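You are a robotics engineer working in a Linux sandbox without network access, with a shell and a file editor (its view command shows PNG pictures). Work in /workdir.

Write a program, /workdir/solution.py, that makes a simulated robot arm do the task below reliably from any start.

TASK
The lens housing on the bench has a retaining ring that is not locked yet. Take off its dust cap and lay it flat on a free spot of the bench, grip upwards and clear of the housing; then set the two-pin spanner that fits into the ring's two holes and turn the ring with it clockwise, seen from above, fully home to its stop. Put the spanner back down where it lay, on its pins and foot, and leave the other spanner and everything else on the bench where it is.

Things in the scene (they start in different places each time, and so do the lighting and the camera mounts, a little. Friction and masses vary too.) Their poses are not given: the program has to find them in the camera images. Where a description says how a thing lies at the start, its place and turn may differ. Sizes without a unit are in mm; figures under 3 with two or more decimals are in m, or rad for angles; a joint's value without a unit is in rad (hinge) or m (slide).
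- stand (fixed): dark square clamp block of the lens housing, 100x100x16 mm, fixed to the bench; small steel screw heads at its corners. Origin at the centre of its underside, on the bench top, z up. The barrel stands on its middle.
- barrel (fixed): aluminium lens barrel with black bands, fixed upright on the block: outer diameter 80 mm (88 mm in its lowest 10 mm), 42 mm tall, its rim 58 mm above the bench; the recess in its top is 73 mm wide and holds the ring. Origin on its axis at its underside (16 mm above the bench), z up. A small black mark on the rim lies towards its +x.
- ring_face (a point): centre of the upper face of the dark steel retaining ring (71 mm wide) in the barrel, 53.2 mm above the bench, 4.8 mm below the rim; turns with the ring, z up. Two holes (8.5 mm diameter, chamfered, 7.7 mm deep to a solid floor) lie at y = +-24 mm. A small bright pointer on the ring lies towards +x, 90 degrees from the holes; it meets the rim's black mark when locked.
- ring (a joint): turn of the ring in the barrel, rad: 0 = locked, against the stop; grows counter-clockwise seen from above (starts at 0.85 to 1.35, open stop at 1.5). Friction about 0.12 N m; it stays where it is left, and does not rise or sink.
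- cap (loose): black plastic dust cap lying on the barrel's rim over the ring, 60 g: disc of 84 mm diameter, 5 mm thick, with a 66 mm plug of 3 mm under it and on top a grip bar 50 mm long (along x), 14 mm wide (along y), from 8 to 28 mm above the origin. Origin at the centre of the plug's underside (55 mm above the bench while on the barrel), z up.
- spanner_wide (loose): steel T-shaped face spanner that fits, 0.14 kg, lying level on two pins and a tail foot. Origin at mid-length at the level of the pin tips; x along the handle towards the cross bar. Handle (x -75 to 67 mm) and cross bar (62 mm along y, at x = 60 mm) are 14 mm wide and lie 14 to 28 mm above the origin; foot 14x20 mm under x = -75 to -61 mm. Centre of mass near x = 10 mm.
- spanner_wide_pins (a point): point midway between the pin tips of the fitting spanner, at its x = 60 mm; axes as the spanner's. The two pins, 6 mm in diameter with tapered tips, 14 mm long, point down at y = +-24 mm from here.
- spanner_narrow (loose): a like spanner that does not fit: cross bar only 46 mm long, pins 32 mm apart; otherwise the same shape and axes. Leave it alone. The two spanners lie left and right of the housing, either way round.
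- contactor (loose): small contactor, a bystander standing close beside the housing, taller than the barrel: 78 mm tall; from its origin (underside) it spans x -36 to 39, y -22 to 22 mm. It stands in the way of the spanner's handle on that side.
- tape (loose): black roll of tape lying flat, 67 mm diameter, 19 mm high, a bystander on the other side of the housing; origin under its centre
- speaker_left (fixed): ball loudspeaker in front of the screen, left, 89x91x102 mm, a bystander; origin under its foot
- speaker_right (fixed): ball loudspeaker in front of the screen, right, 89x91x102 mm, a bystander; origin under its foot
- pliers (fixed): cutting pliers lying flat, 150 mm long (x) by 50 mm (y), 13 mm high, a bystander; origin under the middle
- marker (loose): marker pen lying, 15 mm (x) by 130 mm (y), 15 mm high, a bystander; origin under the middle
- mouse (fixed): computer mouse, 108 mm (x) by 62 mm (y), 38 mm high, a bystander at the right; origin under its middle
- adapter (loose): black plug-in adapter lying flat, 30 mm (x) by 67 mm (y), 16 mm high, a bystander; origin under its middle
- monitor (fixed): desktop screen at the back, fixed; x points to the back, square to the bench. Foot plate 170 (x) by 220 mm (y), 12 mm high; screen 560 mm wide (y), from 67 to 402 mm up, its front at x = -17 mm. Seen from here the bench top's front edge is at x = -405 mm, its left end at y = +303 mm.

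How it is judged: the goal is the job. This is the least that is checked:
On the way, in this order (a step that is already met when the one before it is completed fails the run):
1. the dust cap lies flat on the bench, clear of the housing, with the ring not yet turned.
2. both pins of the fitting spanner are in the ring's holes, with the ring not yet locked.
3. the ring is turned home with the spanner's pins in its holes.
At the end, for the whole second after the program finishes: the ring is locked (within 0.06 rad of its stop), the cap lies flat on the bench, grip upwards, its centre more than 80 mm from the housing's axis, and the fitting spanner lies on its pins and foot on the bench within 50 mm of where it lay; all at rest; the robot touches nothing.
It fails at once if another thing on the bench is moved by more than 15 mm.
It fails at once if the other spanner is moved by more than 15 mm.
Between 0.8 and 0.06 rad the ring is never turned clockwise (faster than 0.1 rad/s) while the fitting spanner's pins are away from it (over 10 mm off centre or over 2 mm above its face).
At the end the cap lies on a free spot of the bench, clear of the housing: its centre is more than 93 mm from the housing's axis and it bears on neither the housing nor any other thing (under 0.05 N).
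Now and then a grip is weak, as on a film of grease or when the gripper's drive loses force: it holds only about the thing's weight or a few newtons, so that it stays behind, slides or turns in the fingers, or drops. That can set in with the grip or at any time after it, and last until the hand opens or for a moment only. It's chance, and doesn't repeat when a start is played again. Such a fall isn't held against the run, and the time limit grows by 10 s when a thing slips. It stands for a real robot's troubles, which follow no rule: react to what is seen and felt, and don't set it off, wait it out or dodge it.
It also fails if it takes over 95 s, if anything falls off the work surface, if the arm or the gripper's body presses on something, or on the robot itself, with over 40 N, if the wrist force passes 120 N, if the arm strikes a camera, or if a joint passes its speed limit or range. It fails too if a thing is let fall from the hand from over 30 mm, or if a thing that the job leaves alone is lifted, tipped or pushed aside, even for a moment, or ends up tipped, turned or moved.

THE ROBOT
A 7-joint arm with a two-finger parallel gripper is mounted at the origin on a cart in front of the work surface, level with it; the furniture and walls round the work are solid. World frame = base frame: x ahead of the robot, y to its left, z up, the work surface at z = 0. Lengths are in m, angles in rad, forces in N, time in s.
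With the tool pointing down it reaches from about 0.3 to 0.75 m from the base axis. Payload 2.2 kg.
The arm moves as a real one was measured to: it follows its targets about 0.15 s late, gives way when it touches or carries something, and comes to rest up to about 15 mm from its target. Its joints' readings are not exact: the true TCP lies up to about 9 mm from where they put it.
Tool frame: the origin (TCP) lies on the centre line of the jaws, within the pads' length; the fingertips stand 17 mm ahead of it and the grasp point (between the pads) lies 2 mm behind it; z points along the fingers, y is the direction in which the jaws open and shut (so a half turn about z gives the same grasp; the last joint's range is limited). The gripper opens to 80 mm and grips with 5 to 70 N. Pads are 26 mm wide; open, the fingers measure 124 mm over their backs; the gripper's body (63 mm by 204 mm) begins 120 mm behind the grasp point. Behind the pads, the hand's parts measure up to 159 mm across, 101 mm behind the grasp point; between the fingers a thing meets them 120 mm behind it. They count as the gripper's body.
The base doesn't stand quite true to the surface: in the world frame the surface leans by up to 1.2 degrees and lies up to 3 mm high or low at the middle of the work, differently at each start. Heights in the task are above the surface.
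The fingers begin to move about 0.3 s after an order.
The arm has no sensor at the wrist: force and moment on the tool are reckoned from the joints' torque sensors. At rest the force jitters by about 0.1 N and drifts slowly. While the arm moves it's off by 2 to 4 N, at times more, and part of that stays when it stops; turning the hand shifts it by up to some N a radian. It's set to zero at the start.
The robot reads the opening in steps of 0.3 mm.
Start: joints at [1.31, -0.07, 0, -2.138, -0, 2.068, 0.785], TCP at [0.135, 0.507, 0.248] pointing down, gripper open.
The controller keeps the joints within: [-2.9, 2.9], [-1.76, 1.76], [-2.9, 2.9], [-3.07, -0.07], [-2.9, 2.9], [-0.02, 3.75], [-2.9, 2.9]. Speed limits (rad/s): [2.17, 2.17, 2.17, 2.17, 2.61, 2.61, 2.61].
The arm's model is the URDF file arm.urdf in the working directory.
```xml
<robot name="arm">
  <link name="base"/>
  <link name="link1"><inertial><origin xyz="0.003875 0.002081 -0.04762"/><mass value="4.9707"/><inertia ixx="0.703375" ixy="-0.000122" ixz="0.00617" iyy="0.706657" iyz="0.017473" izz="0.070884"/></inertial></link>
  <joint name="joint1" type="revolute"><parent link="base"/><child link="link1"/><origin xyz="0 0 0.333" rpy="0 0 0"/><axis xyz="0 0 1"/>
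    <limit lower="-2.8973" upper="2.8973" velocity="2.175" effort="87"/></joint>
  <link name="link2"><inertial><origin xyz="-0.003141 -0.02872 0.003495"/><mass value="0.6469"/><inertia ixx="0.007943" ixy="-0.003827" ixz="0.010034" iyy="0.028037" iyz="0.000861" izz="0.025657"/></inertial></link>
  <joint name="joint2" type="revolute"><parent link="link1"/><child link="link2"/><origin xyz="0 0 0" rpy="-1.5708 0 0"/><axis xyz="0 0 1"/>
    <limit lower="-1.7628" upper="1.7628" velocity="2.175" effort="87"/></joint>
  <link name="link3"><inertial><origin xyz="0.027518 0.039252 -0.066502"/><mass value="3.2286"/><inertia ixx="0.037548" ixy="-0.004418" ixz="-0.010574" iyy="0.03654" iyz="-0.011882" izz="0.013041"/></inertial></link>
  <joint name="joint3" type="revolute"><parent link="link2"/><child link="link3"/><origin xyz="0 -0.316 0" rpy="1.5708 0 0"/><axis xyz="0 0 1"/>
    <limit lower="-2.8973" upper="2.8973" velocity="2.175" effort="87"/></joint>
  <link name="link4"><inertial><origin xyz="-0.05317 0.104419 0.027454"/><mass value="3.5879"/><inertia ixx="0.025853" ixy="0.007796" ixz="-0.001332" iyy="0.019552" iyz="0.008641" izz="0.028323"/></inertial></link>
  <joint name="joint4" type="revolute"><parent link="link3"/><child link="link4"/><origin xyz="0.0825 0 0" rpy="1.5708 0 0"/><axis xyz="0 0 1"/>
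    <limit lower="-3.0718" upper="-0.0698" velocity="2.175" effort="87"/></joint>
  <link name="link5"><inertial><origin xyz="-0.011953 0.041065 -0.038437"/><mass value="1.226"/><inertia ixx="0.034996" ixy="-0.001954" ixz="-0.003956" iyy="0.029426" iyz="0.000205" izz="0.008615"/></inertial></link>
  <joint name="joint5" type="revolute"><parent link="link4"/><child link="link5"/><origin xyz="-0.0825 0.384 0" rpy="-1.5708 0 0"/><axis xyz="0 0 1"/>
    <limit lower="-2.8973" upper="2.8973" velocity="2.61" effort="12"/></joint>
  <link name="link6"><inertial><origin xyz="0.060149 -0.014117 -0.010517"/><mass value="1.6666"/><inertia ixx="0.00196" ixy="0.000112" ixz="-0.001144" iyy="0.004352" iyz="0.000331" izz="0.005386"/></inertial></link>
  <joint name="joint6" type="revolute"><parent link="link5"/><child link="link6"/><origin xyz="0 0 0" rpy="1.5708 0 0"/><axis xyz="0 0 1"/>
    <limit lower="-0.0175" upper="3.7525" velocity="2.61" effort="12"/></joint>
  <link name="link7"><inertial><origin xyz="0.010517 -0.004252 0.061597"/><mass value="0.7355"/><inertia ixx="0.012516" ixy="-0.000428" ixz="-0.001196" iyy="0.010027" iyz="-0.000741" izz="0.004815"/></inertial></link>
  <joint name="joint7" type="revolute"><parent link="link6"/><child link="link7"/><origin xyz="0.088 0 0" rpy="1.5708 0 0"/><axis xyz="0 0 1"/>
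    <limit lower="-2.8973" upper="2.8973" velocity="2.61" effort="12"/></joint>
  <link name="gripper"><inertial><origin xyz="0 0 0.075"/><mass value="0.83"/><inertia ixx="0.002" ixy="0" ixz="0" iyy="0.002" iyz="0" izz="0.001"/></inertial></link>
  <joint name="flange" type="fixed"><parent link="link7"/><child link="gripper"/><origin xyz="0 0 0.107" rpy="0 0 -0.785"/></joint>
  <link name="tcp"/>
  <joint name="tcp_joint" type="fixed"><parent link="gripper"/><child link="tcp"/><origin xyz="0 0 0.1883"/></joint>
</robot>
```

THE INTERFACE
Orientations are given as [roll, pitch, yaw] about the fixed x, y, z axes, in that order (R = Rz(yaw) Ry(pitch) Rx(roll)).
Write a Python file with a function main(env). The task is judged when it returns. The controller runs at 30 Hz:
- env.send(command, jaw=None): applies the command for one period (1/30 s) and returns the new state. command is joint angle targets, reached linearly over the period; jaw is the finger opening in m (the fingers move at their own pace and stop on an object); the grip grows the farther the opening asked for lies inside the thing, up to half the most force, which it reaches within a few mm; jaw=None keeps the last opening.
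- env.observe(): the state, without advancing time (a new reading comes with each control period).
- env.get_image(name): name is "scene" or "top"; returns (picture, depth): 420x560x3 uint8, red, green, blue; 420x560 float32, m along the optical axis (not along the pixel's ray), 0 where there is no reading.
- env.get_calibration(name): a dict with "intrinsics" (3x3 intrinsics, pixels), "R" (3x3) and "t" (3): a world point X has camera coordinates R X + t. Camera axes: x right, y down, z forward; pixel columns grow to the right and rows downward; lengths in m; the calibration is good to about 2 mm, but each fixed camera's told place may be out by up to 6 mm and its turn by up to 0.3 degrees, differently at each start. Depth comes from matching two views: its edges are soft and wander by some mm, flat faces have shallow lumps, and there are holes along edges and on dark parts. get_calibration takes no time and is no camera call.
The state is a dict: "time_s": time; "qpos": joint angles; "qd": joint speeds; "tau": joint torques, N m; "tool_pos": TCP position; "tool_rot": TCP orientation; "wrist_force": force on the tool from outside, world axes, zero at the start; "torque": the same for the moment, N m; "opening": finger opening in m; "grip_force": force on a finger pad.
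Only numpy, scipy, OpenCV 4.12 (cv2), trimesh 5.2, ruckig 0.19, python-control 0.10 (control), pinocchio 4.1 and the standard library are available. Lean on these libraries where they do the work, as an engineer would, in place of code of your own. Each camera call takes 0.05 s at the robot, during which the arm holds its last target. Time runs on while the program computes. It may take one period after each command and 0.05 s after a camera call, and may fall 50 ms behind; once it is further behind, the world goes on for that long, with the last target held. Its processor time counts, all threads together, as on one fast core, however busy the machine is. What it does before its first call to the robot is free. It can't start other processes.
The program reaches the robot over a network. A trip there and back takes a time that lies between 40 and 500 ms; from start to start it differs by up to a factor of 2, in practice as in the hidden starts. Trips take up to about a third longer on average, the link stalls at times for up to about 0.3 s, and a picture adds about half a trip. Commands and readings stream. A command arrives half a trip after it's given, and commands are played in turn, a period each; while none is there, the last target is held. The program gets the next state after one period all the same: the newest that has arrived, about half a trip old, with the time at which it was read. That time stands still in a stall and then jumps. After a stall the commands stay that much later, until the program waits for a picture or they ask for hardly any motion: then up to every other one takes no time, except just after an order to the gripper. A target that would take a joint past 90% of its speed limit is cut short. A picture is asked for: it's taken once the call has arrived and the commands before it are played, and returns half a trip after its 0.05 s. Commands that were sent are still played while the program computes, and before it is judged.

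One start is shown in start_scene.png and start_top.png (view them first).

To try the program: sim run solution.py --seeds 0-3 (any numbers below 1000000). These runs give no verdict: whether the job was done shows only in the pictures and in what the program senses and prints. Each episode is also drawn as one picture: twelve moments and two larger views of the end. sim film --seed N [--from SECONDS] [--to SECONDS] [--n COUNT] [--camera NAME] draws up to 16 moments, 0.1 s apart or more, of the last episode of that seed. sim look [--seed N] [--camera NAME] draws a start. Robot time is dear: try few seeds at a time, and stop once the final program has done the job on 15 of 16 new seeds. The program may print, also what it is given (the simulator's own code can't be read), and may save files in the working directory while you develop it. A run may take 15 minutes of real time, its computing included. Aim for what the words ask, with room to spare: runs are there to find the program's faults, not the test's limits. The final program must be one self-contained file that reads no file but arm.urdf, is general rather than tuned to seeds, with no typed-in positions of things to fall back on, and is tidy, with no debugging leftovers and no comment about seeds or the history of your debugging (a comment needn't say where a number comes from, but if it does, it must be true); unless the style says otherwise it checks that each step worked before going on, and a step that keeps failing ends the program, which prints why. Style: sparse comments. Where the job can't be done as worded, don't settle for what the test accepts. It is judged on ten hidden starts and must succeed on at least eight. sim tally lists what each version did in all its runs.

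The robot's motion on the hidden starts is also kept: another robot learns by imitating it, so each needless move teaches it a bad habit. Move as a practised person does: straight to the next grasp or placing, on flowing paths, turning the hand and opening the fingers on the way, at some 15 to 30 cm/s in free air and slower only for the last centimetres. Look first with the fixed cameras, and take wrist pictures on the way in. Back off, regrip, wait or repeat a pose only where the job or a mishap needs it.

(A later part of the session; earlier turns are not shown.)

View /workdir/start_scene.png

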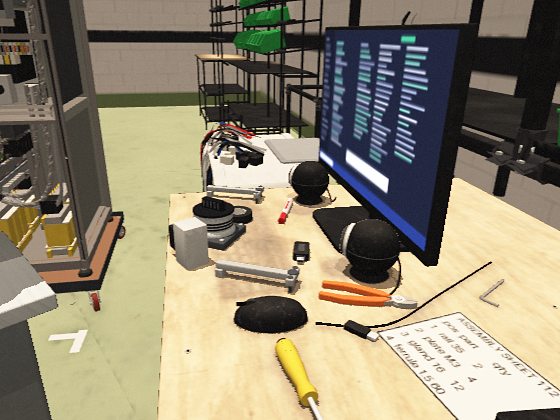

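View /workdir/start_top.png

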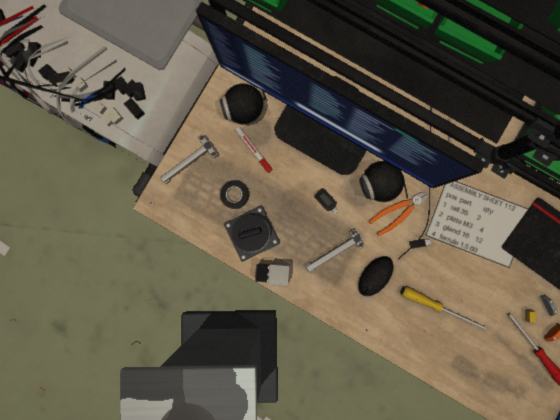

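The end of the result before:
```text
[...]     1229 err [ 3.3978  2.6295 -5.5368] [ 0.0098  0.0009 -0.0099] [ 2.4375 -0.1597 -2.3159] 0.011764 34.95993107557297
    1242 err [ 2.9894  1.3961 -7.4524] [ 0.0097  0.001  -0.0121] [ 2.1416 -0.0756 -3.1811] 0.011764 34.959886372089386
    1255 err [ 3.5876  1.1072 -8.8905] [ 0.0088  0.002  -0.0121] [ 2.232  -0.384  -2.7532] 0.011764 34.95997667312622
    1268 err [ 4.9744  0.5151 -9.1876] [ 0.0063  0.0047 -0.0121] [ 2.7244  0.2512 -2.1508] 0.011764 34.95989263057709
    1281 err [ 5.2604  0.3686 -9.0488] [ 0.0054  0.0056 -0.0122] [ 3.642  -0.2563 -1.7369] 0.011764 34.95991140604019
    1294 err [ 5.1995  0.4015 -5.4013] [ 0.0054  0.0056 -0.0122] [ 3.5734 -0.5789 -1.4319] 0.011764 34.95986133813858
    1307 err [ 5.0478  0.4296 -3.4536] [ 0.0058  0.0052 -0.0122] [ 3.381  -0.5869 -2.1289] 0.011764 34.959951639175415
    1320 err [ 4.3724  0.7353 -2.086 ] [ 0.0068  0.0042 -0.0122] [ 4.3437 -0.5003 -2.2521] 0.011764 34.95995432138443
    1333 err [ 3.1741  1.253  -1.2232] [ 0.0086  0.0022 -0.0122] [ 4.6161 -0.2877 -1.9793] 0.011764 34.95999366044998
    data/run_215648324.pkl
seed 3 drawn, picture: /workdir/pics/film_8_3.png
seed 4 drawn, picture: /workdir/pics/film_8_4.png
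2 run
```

```bash
cd /workdir; cat > dev/v3.py <<'E'
import numpy as np, pickle, glob, cv2,sys
T=[];S=[]
for f in sorted(glob.glob('data/run_*'))[:2]:
    o=pickle.load(open(f,'rb'))
    t=[cv2.resize(i[2][175:285,190:310,::-1],None,fx=3.3,fy=3.3,interpolation=cv2.INTER_CUBIC) for i in o['img'] if i[0]=='top']
    s=[cv2.resize(i[2][140:250,160:280,::-1],None,fx=3.3,fy=3.3,interpolation=cv2.INTER_CUBIC) for i in o['img'] if i[0]=='scene']
    T+=[np.hstack(t[-5:]),np.hstack(s[-5:])]
    S.append(cv2.resize(np.mean([i[2] for i in o['img'] if i[0]=='top'][3:5],0)[195:255,215:275,::-1],None,fx=14,fy=14,interpolation=cv2.INTER_CUBIC))
cv2.imwrite('dev/T.png',np.vstack(T));cv2.imwrite('dev/Z.png',np.clip(np.hstack(S)*1.4,0,255).astype('u1'))
E
python dev/v3.py; python -c "import matplotlib"
```

View /workdir/pics/film_8_3.png

View /workdir/dev/T.png

View /workdir/dev/Z.png

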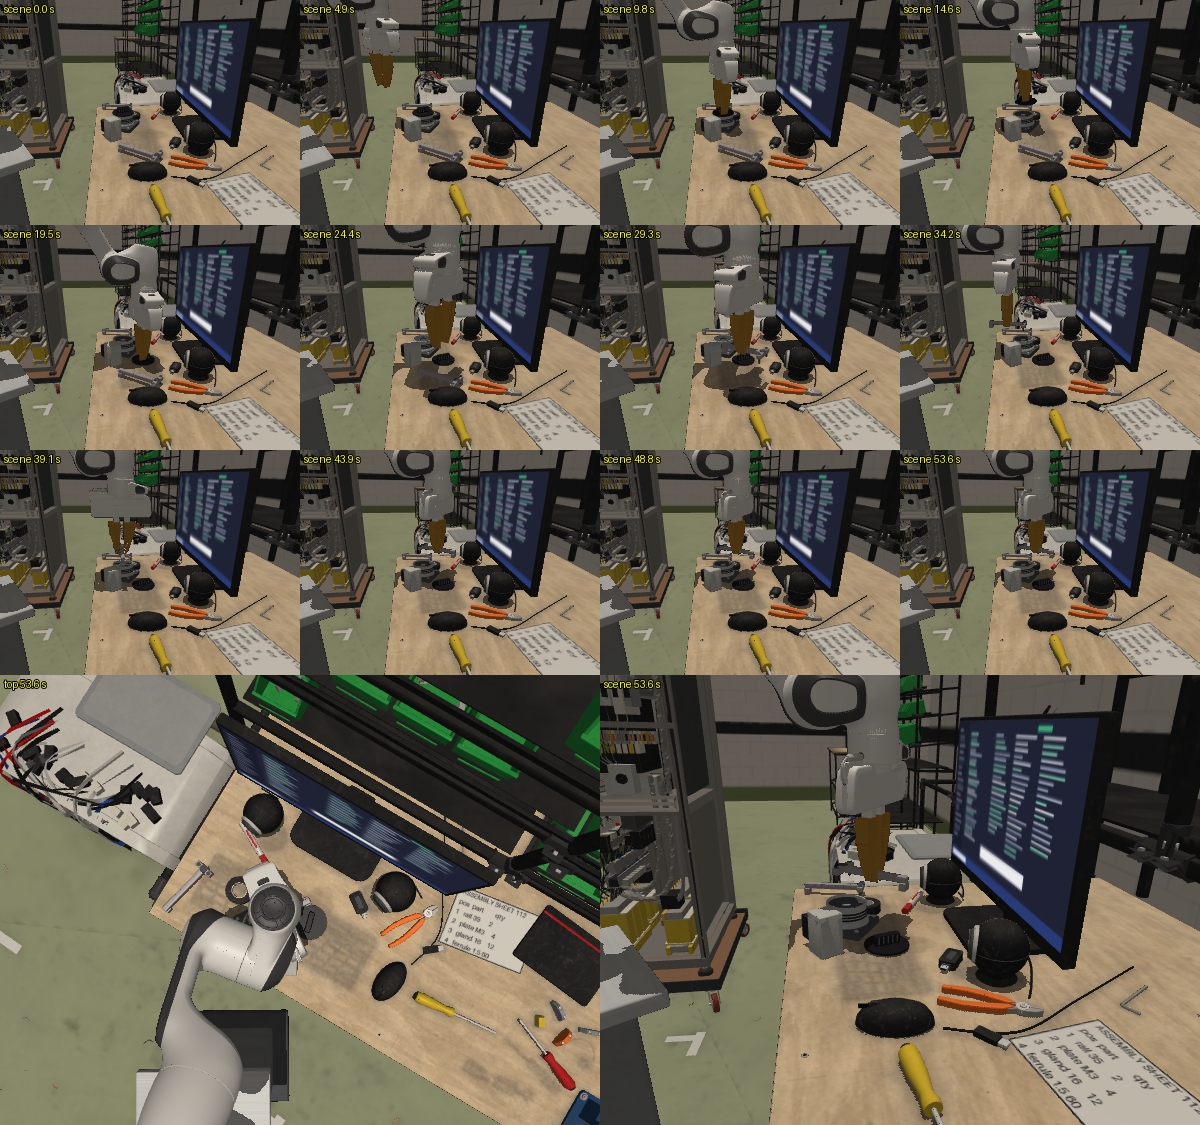

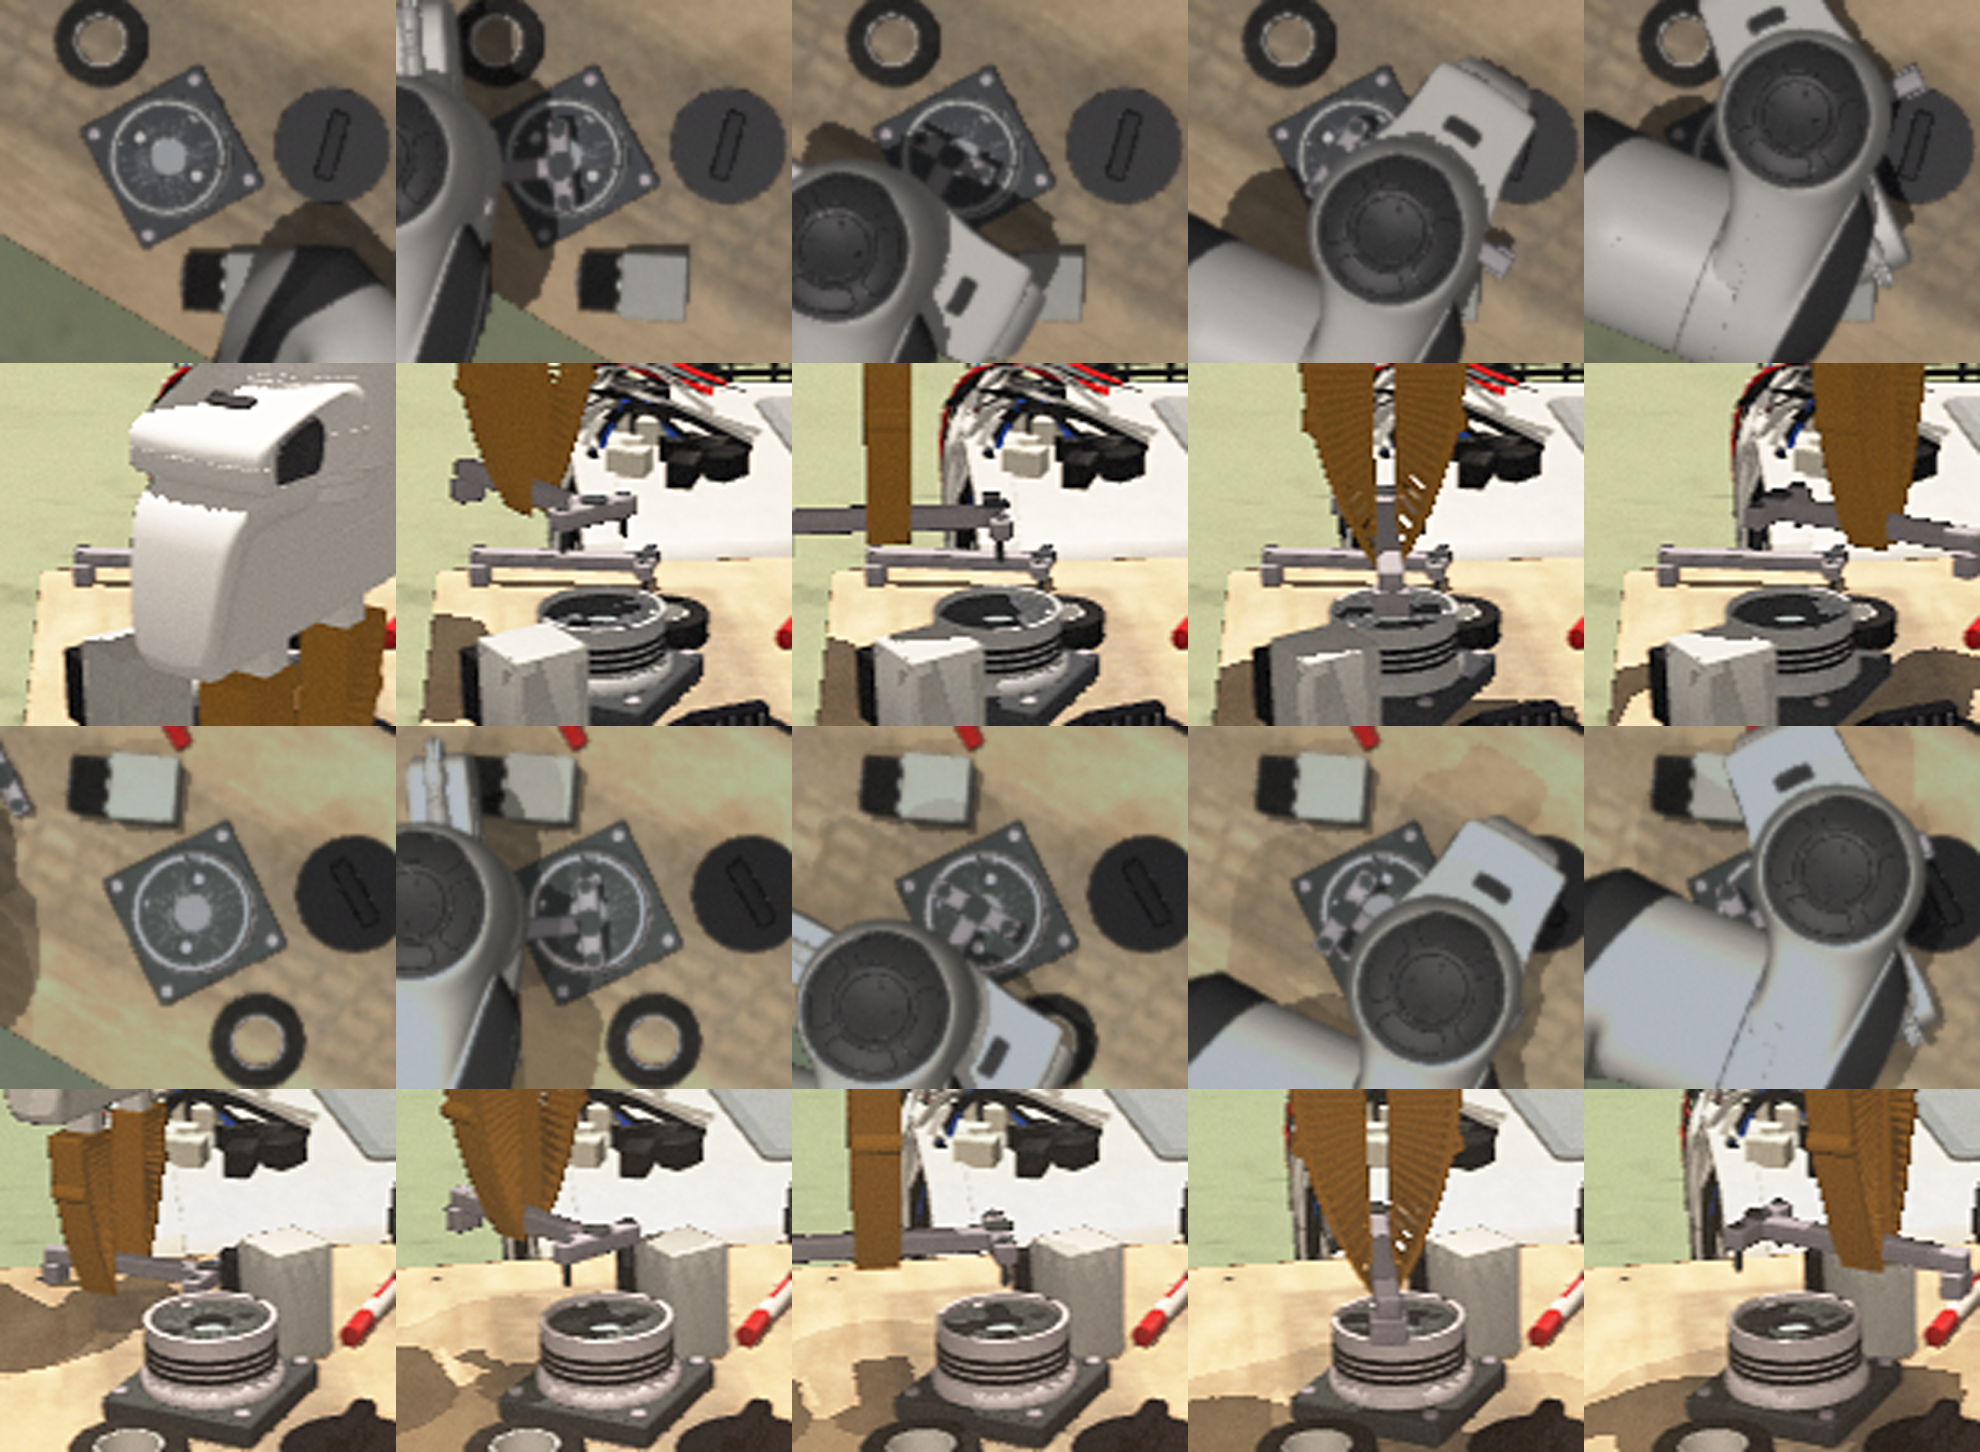

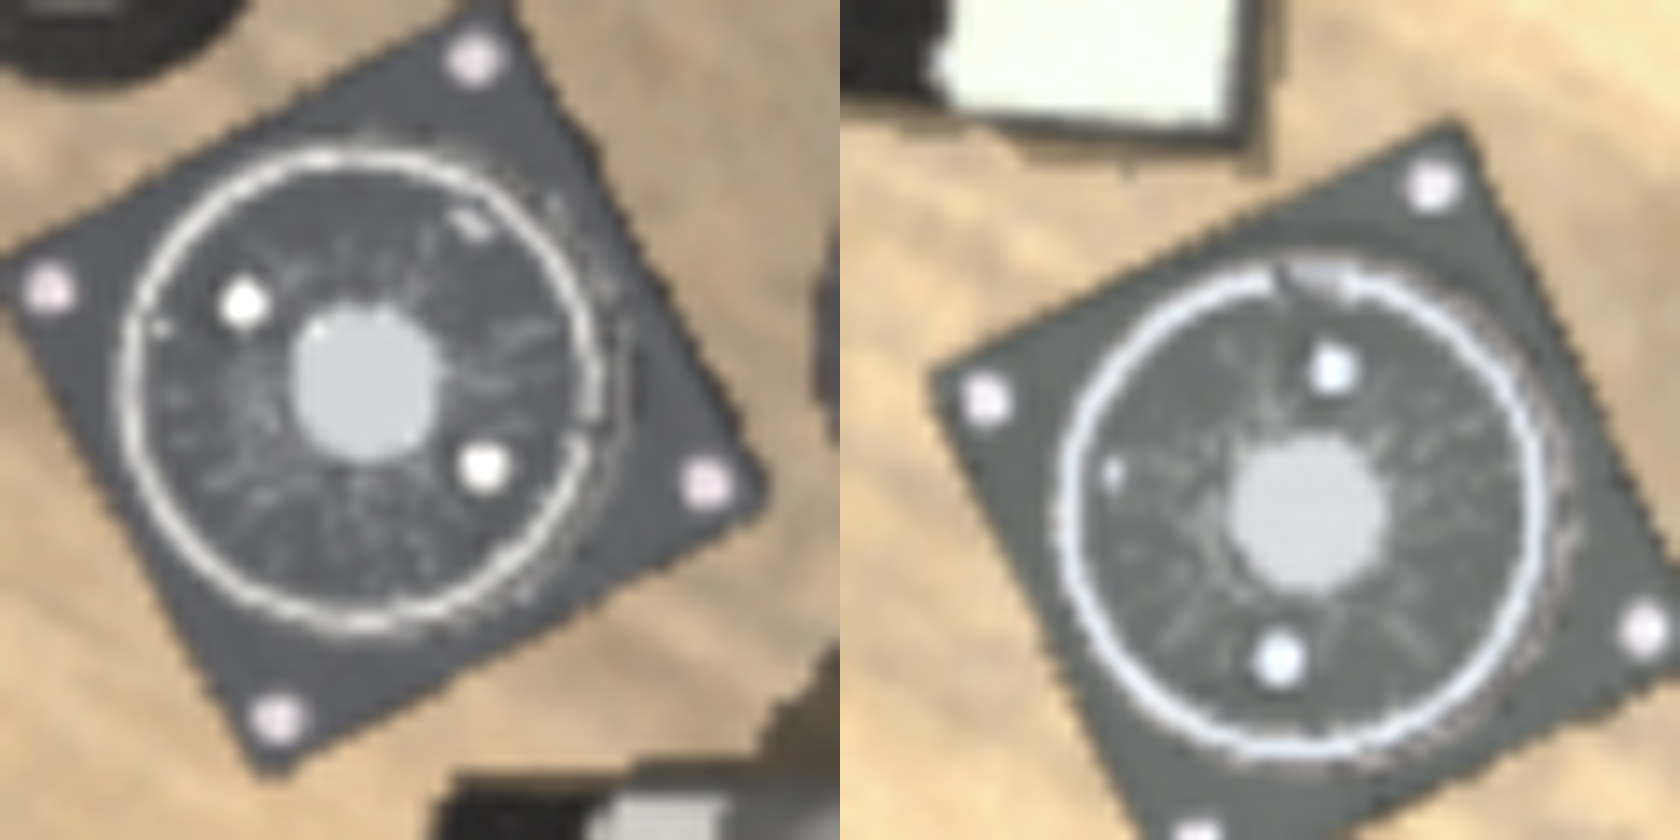

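```bash
cd /workdir; cat > dev/id.py <<'E'
import numpy as np, pickle, glob, matplotlib; matplotlib.use('Agg'); import matplotlib.pyplot as P
f=sorted(glob.glob('data/run_*'))[0]
o=pickle.load(open(f,'rb')); L=o['log']
c=np.array([l[0] for l in L]); q=np.array([l[2]['qpos'] for l in L]); t=np.array([l[2]['time_s'] for l in L]);qd=np.array([l[2]['qd'] for l in L])
F=np.array([l[2]['wrist_force'] for l in L]);M=np.array([l[2]['torque'] for l in L])
fig,a=P.subplots(10,1,figsize=(22,22))
for j in range(7):
    a[j].plot(c[:-8,j]-q[8:,j]);a[j].plot(np.clip(qd[8:,j]*.1,-.05,.05));a[j].grid();a[j].set_ylim(-.05,.05)
a[7].plot(F);a[8].plot(M);a[9].plot(t-np.arange(len(t))/30)
for x in a[7:]:x.grid()
P.tight_layout();P.savefig('dev/Z.png',dpi=85)
print(np.round(t[:40],3)); print(np.round(t[245:275],3))
E
python dev/id.py
```

View /workdir/dev/Z.png

```text
[2.225 2.258 2.292 2.325 2.358 2.417 2.442 2.475 2.508 2.55  2.583 2.625
 2.658 2.683 2.717 2.758 2.792 2.825 2.85  2.883 2.908 2.942 2.975 3.008
 3.042 3.058 3.092 3.167 3.2   3.225 3.258 3.292 3.325 3.358 3.375 3.408
 3.45  3.483 3.525 3.558]
[10.417 10.45  10.492 10.525 10.533 10.567 10.6   11.317 11.35  11.392
 11.425 11.467 11.5   11.533 11.533 11.558 11.592 11.633 11.667 11.717
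 11.75  11.8   11.833 11.867 11.9   11.933 11.967 11.992 12.025 12.058]
```

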